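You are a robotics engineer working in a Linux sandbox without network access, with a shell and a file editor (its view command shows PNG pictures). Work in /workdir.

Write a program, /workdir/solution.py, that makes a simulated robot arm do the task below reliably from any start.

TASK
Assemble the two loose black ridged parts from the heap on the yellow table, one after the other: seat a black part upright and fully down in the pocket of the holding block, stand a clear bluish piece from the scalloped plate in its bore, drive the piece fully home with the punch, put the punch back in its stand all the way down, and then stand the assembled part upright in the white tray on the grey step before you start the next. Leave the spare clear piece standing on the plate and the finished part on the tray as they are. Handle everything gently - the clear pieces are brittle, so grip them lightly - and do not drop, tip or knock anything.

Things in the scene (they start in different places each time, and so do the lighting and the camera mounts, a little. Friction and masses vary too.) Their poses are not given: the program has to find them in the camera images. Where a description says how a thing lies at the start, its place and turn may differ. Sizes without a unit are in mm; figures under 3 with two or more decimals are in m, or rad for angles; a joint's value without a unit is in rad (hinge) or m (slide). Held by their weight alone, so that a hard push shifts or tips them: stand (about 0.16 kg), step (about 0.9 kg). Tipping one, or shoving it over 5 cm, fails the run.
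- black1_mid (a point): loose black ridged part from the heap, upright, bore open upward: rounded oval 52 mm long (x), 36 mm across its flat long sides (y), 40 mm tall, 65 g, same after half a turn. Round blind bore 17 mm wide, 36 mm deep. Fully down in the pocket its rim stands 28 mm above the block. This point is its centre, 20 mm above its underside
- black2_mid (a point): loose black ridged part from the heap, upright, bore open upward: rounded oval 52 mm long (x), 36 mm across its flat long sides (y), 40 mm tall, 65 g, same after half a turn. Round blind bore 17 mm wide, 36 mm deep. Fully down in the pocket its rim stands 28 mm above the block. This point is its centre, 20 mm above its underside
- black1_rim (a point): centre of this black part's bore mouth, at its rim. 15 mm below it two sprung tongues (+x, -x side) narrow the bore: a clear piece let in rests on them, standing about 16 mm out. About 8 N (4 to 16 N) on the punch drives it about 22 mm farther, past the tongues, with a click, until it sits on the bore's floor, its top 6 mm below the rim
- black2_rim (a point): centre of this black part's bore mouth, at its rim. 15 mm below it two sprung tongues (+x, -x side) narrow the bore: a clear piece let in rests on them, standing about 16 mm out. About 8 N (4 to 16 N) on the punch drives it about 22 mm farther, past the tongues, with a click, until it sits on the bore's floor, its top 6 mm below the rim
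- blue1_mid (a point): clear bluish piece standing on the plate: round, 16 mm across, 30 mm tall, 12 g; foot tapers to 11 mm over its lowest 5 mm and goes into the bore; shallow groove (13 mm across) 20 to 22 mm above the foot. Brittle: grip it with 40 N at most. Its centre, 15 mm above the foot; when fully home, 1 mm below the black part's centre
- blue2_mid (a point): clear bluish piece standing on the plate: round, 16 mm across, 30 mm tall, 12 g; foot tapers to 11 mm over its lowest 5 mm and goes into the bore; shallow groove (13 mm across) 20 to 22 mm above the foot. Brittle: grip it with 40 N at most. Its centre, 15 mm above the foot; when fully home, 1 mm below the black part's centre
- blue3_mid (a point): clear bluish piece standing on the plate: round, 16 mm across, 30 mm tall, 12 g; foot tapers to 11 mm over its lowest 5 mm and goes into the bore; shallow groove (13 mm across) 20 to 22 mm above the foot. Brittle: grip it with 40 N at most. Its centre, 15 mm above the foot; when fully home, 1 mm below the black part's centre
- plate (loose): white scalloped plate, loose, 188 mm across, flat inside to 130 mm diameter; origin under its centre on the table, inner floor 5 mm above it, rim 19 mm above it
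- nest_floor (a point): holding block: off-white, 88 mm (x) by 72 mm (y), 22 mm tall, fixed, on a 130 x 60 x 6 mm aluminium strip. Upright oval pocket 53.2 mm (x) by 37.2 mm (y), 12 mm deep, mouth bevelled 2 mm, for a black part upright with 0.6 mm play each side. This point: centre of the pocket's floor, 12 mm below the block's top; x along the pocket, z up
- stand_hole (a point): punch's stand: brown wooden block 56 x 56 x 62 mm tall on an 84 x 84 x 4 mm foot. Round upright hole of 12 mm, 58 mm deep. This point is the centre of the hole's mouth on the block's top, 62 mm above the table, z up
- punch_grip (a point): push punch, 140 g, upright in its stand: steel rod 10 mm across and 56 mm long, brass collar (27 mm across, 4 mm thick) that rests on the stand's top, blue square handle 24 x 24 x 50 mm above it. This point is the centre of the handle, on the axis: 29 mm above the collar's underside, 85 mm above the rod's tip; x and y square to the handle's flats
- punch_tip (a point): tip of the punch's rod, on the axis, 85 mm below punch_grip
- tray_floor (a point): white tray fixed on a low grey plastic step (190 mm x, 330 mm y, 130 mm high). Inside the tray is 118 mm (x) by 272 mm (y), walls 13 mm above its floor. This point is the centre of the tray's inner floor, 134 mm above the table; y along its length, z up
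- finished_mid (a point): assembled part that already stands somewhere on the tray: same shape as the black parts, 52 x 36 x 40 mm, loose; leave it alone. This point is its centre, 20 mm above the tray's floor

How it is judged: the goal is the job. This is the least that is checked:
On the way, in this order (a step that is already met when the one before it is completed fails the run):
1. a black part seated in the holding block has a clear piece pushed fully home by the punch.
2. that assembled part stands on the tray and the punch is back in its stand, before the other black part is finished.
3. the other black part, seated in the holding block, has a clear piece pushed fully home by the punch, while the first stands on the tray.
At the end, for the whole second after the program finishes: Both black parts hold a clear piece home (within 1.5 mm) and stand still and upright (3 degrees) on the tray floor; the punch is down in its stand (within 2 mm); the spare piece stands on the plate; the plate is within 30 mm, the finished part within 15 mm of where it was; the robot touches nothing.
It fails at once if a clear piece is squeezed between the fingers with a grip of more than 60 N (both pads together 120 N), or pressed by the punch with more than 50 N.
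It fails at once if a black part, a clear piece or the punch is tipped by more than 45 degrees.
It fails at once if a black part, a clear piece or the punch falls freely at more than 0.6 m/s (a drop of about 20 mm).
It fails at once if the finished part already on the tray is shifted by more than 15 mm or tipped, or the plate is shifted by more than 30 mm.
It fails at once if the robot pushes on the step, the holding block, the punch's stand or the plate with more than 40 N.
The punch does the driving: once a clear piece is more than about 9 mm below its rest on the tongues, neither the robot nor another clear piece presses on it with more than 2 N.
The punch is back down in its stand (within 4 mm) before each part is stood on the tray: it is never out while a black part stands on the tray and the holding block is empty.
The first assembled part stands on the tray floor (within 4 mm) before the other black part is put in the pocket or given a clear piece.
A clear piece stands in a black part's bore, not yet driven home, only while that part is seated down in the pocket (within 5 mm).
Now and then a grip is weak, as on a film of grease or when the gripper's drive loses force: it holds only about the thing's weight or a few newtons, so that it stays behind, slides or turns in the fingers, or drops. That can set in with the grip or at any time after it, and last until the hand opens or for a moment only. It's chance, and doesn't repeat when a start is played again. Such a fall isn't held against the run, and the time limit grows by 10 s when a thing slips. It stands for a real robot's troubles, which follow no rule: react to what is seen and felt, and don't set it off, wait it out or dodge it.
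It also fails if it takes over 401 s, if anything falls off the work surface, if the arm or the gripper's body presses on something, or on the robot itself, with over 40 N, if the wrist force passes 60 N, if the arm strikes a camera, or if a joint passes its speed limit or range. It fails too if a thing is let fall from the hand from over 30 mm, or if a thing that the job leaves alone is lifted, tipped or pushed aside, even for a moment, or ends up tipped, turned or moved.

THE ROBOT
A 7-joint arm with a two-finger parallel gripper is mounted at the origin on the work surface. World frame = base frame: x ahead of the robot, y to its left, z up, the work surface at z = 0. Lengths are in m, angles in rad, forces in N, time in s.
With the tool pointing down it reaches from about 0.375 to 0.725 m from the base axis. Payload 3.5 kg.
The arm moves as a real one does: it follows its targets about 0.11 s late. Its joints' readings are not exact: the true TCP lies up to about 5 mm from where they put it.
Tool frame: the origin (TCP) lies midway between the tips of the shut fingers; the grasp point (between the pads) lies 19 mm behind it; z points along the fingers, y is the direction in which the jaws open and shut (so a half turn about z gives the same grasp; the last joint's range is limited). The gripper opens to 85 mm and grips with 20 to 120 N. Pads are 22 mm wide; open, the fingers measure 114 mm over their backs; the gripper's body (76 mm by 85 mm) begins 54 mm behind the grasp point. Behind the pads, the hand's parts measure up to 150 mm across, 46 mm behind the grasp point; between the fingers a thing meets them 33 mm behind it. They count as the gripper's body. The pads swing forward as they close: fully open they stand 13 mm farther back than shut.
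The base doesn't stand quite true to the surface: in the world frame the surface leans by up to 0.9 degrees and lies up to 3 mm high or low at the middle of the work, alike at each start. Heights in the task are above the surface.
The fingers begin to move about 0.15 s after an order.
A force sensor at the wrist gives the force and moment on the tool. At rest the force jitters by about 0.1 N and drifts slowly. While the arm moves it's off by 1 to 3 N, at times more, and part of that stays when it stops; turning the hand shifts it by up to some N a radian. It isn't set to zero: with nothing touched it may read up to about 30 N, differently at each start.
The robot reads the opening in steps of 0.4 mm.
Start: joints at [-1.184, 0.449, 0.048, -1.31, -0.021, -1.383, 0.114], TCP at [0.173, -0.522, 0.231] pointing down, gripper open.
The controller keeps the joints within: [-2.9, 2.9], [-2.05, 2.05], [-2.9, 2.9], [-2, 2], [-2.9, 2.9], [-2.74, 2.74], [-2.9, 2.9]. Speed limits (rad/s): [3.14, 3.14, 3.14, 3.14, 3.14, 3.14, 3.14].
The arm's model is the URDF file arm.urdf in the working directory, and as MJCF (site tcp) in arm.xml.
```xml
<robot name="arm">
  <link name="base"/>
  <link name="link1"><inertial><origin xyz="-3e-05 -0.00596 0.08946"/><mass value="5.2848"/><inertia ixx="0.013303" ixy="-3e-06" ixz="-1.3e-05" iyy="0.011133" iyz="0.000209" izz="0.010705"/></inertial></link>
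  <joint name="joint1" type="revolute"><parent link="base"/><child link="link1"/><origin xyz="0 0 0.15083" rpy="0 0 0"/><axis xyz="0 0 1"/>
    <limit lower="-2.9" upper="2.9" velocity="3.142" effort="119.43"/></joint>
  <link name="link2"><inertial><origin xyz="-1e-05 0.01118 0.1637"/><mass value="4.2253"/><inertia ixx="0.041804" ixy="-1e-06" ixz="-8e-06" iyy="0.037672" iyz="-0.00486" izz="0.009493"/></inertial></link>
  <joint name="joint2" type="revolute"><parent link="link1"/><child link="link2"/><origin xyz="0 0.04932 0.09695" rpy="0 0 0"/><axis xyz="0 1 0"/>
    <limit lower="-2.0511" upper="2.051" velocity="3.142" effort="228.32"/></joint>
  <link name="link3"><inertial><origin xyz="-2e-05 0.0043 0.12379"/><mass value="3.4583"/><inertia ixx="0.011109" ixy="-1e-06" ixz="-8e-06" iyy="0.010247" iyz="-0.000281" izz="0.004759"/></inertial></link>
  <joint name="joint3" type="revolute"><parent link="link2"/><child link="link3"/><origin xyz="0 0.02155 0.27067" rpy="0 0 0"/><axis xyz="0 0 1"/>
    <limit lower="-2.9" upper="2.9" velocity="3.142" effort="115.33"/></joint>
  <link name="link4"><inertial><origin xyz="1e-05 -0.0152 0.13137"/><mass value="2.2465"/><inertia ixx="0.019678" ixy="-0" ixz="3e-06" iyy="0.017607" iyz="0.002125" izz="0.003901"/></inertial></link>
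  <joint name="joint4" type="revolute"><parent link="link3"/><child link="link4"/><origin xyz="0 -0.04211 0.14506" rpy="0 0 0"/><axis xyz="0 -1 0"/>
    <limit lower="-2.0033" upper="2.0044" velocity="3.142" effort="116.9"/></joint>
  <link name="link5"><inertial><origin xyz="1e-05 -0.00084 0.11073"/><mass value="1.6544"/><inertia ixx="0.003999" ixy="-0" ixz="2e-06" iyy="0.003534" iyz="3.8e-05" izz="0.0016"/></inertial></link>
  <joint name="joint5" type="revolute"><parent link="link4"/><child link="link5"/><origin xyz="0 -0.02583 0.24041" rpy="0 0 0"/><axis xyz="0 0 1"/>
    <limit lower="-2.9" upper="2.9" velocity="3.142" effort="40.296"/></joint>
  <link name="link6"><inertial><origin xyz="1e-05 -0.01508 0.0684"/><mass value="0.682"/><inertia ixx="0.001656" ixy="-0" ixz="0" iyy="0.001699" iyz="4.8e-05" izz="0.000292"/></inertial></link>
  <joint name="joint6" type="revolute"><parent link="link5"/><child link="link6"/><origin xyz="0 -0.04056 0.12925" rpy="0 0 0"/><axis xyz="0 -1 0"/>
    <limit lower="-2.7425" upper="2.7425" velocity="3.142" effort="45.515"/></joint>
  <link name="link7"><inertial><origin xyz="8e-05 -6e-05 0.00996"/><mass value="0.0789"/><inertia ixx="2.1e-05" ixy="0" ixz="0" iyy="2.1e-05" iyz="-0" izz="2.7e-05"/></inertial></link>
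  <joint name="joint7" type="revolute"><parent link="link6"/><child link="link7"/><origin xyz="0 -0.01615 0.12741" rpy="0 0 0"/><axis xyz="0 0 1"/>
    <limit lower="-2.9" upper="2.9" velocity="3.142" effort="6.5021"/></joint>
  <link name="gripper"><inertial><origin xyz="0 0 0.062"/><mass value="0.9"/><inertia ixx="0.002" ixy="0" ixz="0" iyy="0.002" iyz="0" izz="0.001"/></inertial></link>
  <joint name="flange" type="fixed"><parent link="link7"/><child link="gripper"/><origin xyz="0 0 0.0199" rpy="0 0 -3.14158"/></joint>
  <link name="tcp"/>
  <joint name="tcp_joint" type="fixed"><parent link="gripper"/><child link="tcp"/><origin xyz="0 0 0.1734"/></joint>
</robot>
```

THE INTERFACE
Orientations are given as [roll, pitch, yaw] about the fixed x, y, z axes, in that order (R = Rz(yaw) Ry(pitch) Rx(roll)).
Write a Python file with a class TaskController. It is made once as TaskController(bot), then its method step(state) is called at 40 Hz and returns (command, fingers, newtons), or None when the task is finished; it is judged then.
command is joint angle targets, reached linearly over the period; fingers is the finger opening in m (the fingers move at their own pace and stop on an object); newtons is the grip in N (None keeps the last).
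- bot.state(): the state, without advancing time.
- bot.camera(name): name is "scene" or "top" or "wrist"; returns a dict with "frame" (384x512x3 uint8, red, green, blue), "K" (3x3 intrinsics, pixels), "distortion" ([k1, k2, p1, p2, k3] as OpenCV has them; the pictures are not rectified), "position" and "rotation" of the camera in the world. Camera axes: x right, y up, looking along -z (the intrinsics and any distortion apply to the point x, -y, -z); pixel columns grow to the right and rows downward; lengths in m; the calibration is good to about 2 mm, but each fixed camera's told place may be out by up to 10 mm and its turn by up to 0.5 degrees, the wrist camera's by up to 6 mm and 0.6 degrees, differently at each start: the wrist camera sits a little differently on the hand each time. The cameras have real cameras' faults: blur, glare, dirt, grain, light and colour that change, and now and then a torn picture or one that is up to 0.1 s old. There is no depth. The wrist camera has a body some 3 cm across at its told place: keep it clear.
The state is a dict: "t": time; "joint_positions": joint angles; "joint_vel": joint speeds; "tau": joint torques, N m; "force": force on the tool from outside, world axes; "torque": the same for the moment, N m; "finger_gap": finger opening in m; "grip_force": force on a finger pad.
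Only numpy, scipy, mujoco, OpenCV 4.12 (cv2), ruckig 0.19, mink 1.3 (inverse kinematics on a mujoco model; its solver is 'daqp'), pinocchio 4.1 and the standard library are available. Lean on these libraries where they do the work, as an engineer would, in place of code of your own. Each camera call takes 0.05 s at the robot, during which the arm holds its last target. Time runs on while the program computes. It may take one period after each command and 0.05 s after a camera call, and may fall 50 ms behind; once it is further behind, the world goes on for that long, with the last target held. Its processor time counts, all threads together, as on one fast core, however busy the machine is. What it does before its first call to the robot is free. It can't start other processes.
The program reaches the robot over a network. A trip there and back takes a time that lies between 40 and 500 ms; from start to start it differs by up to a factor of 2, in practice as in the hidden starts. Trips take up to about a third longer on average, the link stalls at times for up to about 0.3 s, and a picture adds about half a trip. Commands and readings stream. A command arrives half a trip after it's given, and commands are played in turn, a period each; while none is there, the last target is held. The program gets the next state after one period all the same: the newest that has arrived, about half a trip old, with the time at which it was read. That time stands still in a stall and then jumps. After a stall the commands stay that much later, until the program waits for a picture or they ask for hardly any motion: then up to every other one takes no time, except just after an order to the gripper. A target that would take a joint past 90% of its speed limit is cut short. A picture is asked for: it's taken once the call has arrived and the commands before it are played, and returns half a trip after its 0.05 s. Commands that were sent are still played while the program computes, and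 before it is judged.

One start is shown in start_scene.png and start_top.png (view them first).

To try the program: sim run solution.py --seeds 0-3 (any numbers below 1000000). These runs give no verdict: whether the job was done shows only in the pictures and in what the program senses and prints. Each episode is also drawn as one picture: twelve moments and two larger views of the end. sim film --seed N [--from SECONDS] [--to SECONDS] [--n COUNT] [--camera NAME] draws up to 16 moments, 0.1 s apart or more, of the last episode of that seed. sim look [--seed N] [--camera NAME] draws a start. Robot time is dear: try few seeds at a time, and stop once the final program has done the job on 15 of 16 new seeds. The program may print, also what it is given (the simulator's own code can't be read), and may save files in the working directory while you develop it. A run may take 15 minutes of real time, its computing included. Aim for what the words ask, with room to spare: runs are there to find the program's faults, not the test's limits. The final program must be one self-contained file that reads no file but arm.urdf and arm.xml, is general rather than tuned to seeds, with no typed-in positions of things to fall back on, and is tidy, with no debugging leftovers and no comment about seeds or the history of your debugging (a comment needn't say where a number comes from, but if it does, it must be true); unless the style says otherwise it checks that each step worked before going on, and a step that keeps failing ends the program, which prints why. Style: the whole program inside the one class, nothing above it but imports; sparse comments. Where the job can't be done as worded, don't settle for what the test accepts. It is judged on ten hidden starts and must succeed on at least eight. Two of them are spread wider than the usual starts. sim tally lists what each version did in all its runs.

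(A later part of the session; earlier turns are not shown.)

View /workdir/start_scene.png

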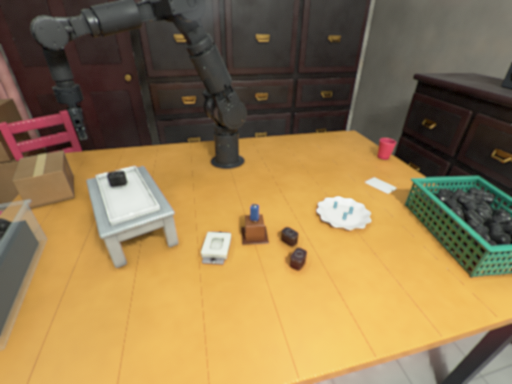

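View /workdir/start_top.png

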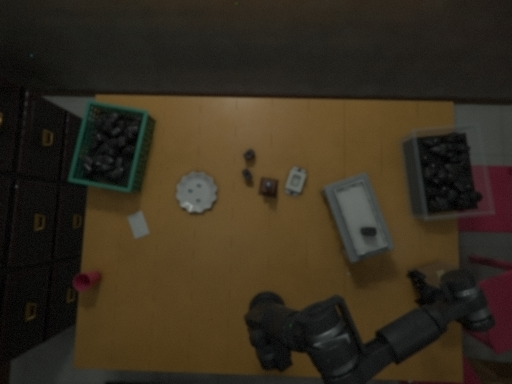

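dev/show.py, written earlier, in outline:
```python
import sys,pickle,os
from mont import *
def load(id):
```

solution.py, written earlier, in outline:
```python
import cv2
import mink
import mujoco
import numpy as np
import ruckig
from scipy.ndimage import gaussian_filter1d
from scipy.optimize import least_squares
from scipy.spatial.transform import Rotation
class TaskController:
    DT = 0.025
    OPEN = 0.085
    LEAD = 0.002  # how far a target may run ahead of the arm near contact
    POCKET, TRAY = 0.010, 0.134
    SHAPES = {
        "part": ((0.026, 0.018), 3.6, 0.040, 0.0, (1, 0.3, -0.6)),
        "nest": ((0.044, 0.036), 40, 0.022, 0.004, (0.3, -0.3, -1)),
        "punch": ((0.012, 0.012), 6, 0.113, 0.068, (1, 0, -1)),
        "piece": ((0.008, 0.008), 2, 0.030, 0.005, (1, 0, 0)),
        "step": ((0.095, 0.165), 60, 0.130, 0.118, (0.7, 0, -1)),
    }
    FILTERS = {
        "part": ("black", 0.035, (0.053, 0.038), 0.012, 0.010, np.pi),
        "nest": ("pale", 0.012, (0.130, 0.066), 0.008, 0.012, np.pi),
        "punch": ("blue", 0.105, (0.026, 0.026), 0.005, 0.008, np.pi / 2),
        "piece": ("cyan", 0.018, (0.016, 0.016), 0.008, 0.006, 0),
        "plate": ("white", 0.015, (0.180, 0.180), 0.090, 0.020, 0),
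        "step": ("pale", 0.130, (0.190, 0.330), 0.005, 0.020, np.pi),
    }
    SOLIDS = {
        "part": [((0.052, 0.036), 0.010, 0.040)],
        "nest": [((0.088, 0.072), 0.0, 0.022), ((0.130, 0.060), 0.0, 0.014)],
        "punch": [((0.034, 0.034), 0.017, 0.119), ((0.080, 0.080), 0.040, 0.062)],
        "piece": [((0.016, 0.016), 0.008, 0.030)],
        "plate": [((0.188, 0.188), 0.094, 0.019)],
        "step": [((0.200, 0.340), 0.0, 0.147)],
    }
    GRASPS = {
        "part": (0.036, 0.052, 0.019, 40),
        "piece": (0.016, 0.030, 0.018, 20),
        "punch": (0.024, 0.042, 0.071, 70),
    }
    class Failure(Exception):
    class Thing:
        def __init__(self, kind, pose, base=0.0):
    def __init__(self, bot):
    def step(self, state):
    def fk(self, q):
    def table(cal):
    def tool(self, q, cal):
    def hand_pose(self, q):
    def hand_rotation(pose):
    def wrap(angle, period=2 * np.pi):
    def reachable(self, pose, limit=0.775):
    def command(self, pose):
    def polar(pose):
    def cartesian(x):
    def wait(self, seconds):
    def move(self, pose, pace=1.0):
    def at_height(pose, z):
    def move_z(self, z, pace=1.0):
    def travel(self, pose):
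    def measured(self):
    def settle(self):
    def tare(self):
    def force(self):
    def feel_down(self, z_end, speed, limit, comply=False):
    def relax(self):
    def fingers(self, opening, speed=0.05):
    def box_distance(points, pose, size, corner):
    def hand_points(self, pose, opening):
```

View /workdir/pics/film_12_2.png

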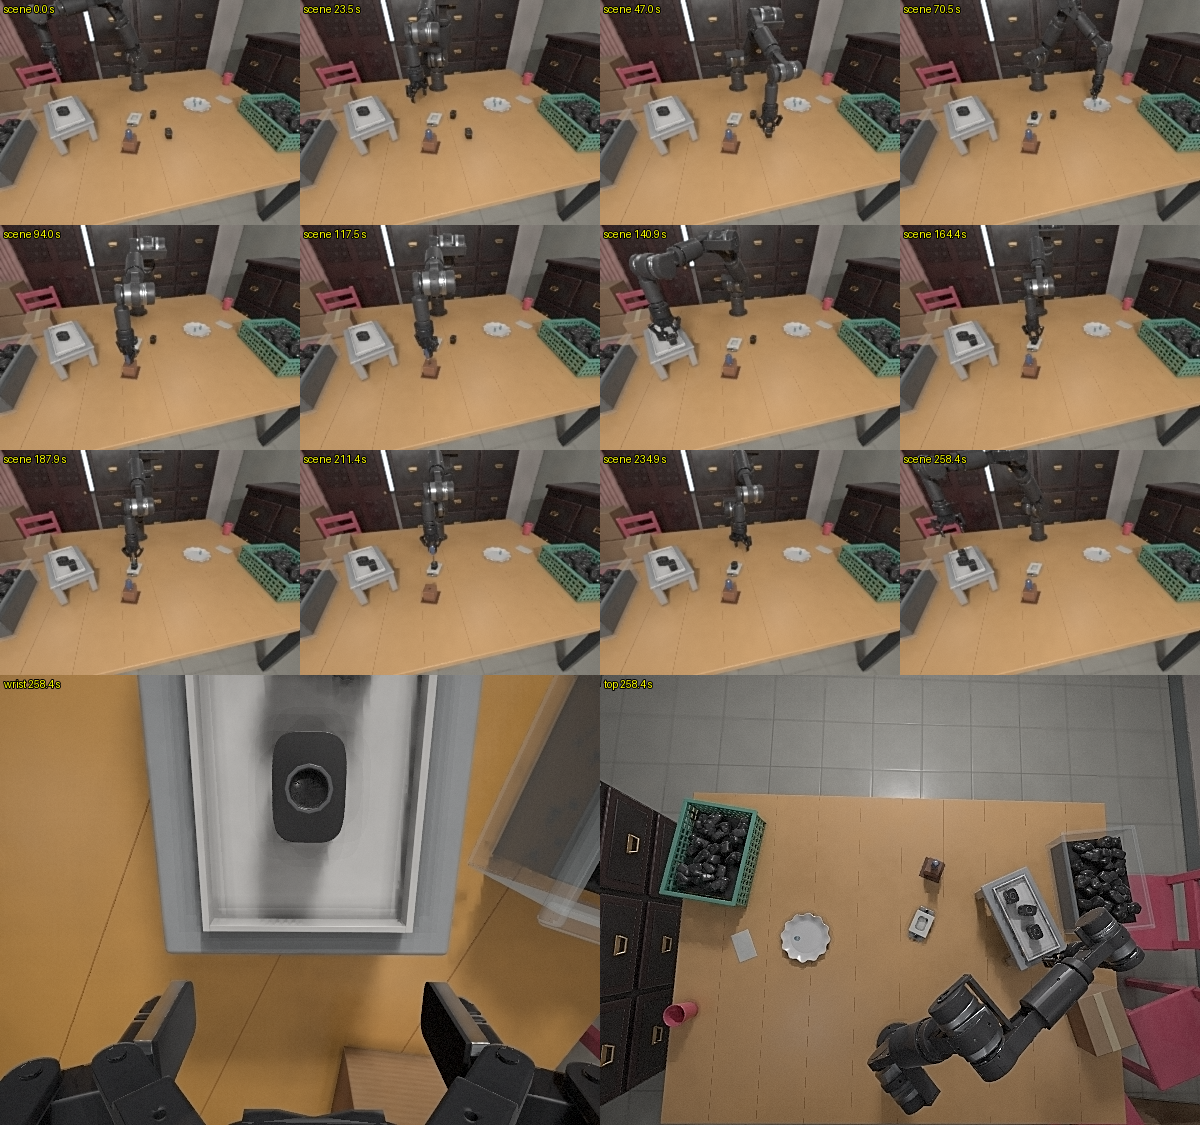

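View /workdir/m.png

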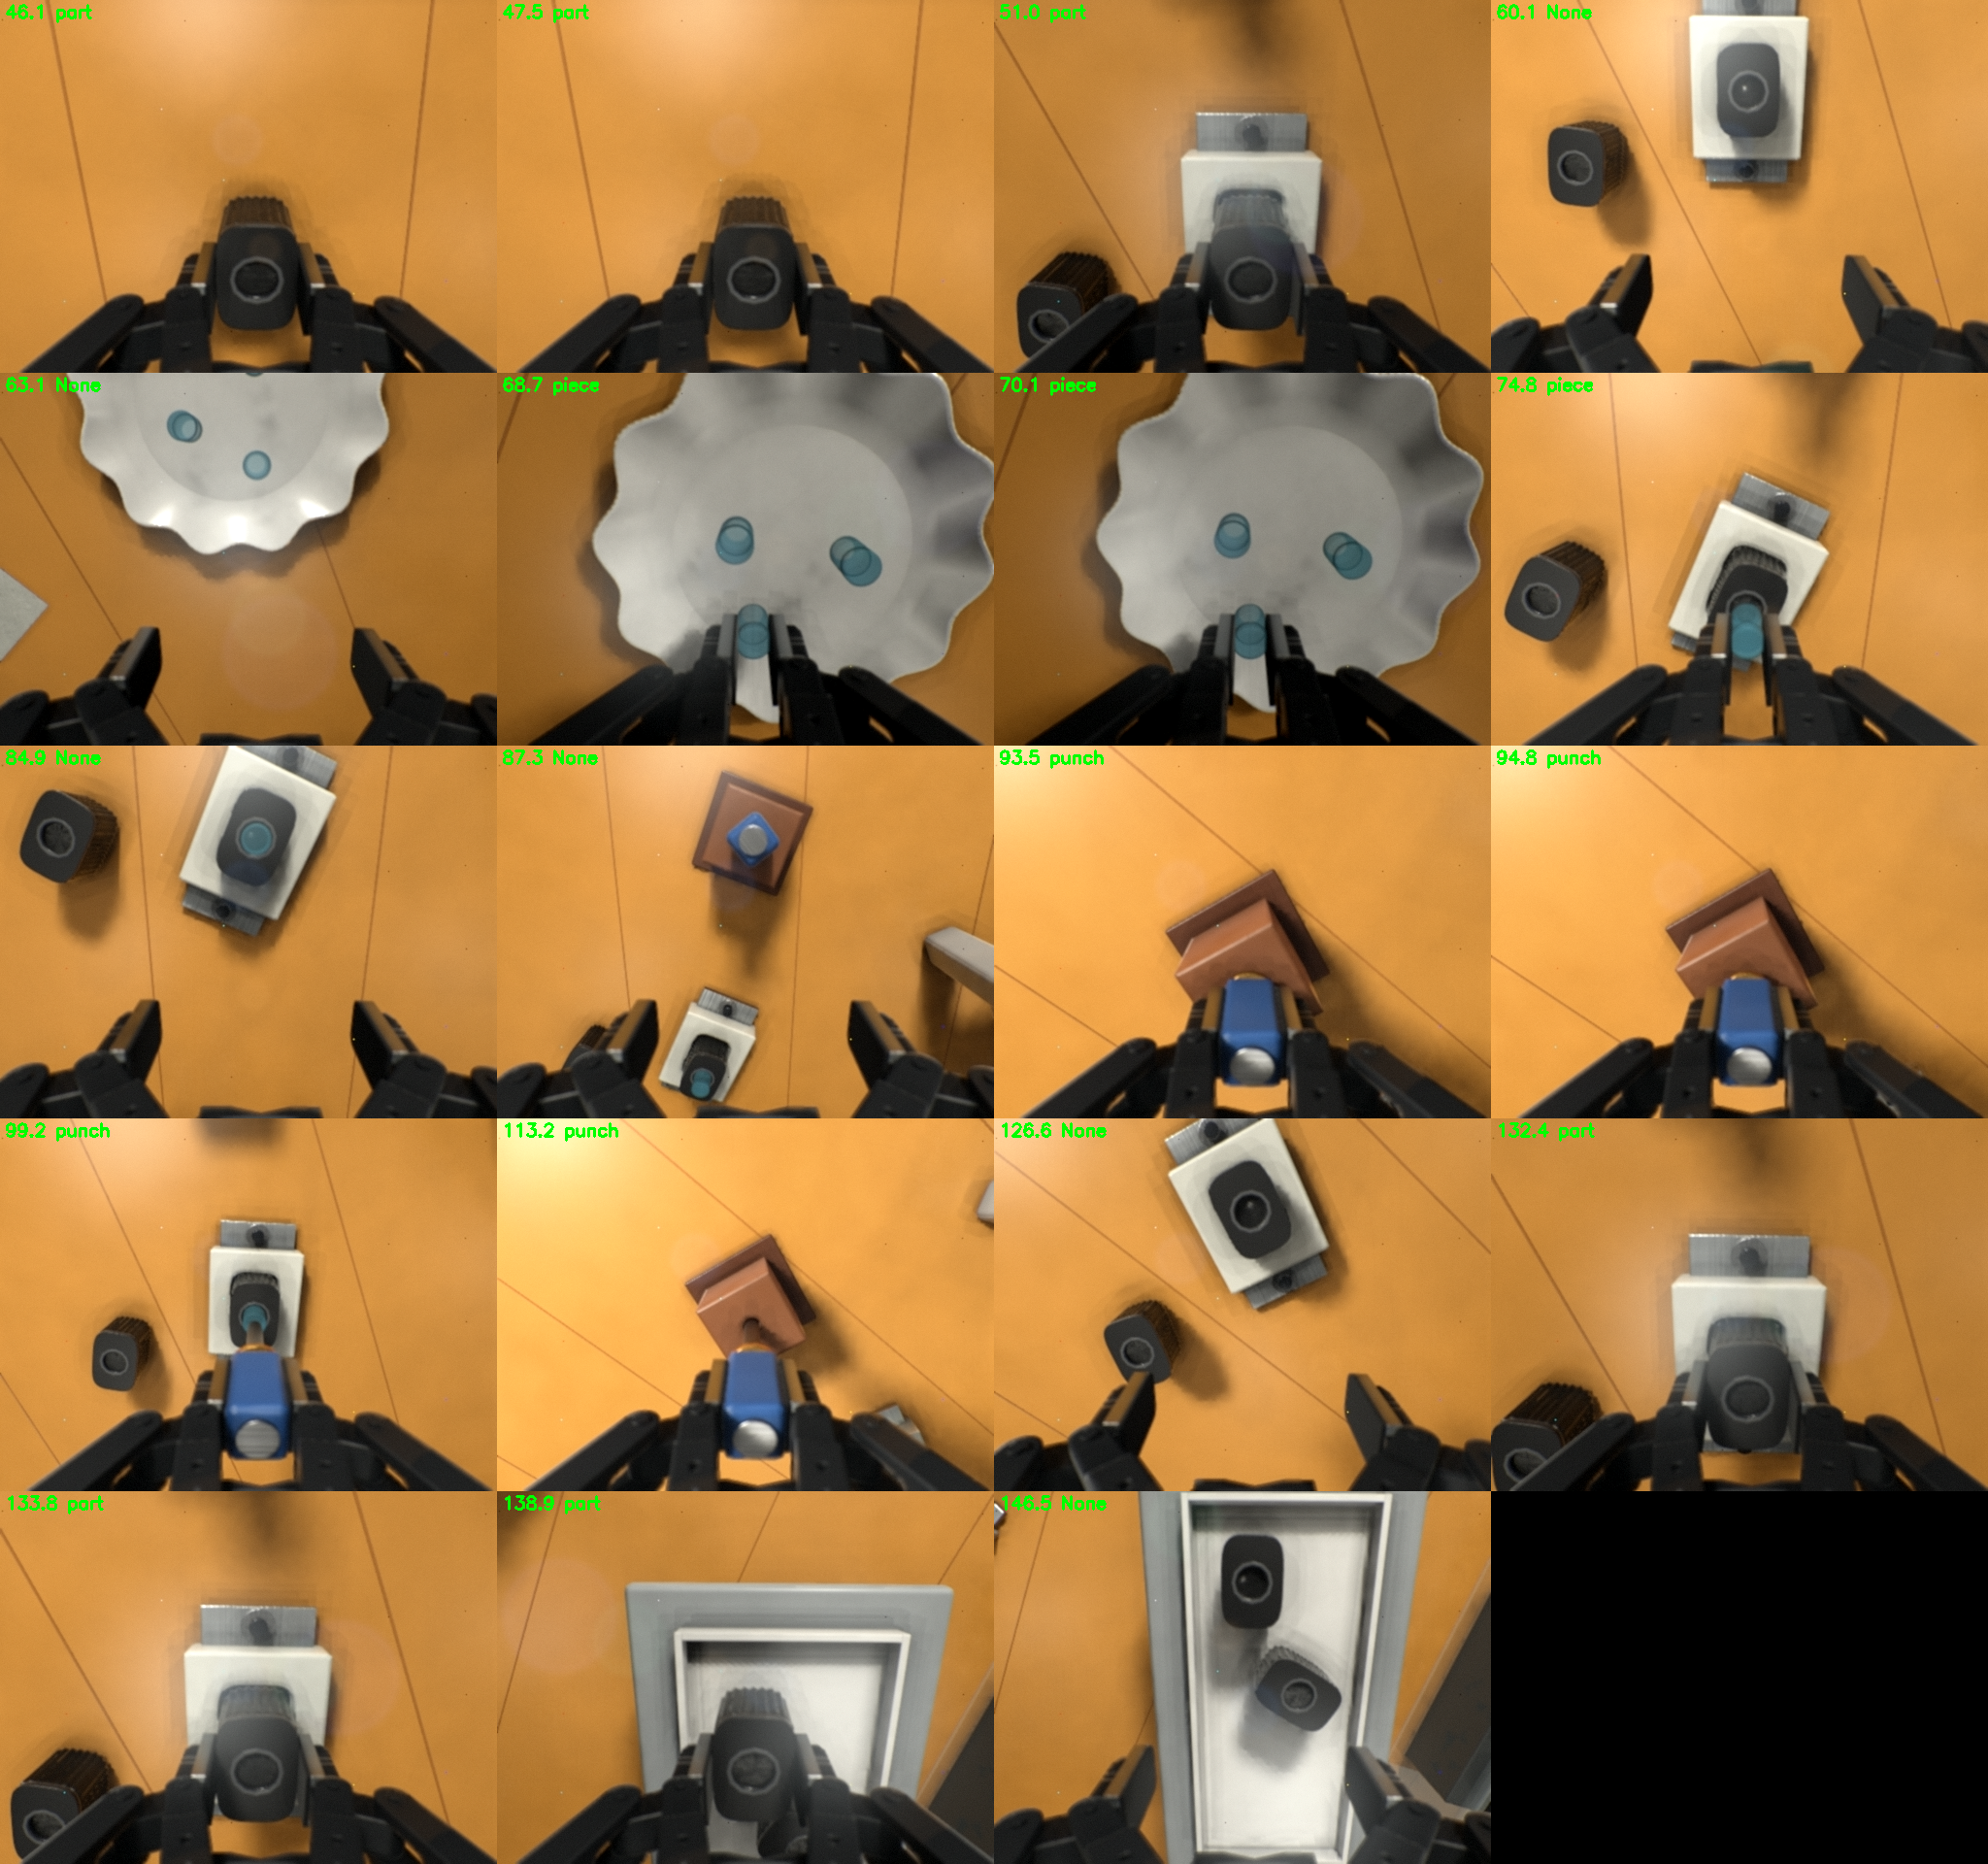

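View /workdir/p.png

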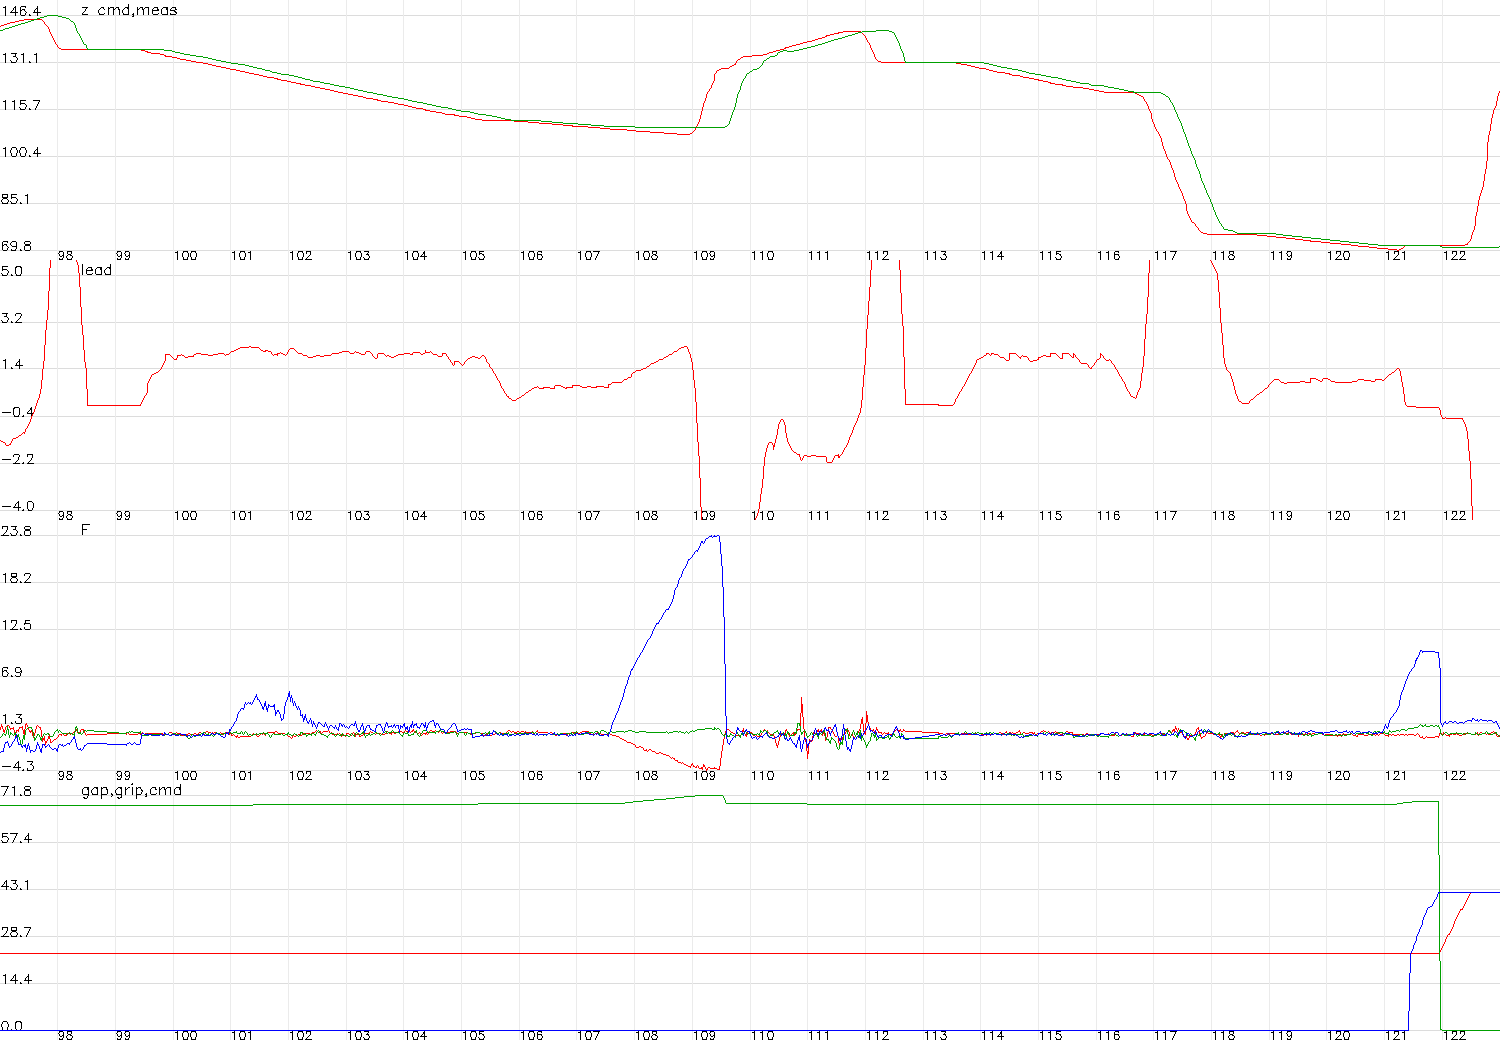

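```bash
cd /workdir/dev; cat > t_sag.py <<'E'
import sys; sys.path.insert(0,'..')
from show import *
from solution import TaskController as T
np.set_printoptions(precision=2,suppress=True,linewidth=170)
C=T.__new__(T)
def faces(p,kind,sags):
    im=p['frame'].astype(np.float32); im=cv2.GaussianBlur(im,(0,0),1.0); im-=cv2.GaussianBlur(im,(0,0),5)
    hx,hy={'part':(.015,.013),'punch':(.013,.009),'piece':(.012,.004)}[kind]
    g=T.grid((0,0),(hx+1e-5,hy+1e-5),0.0005).reshape(-1,2)
    R=T.hand_rotation(p['pose']); xy=p['pose'][:2]+g@R[:2,:2].T
    top=p['pose'][2]-T.GRASPS[kind][2]+T.SHAPES[kind][2]
    u,v,_=T.project(p,np.tile(xy,(len(sags),1,1)),top-sags[:,None])
    f=cv2.remap(im,u,v,cv2.INTER_LINEAR); f=(f-f.mean(1,keepdims=True)).reshape(len(sags),-1)
    return f/np.linalg.norm(f,axis=1,keepdims=True)
L,P=load(sys.argv[1]); prev=None; S=np.arange(-.01,.04,.0005)
for p in P:
    if p['held']:
        if not prev: ref=faces(p,p['held'],np.zeros(1))[0]
        else:
            sc=faces(p,p['held'],S)@ref; i=sc.argmax(); print(round(p['t'],1),p['held'],round(S[i]*1e3,1),sc[i].round(2),sc[abs(S-S[i])>.003].max().round(2))
    prev=p['held']
E
python t_sag.py 3241; python show.py 3241 250 260 63 83
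```

View /workdir/p.png

View /workdir/m.png

```text
47.5 part 0.0 0.99 0.34
51.0 part 0.0 0.8 0.27
70.1 piece 0.0 0.95 0.34
74.8 piece 6.5 0.39 0.21
94.8 punch 0.5 0.99 0.2
99.2 punch 0.0 0.7 0.3
113.2 punch 0.5 0.98 0.2
133.8 part 0.0 0.99 0.28
138.9 part 1.5 0.82 0.3
156.6 part 0.0 0.99 0.22
159.5 part 0.5 0.78 0.2
179.1 piece 0.0 0.88 0.39
183.6 piece 29.0 0.22 0.18
203.6 punch 0.5 1.0 0.21
207.8 punch 0.0 0.69 0.29
221.9 punch 0.0 0.98 0.19
242.3 part 0.0 0.99 0.29
247.7 part 1.0 0.84 0.33
```

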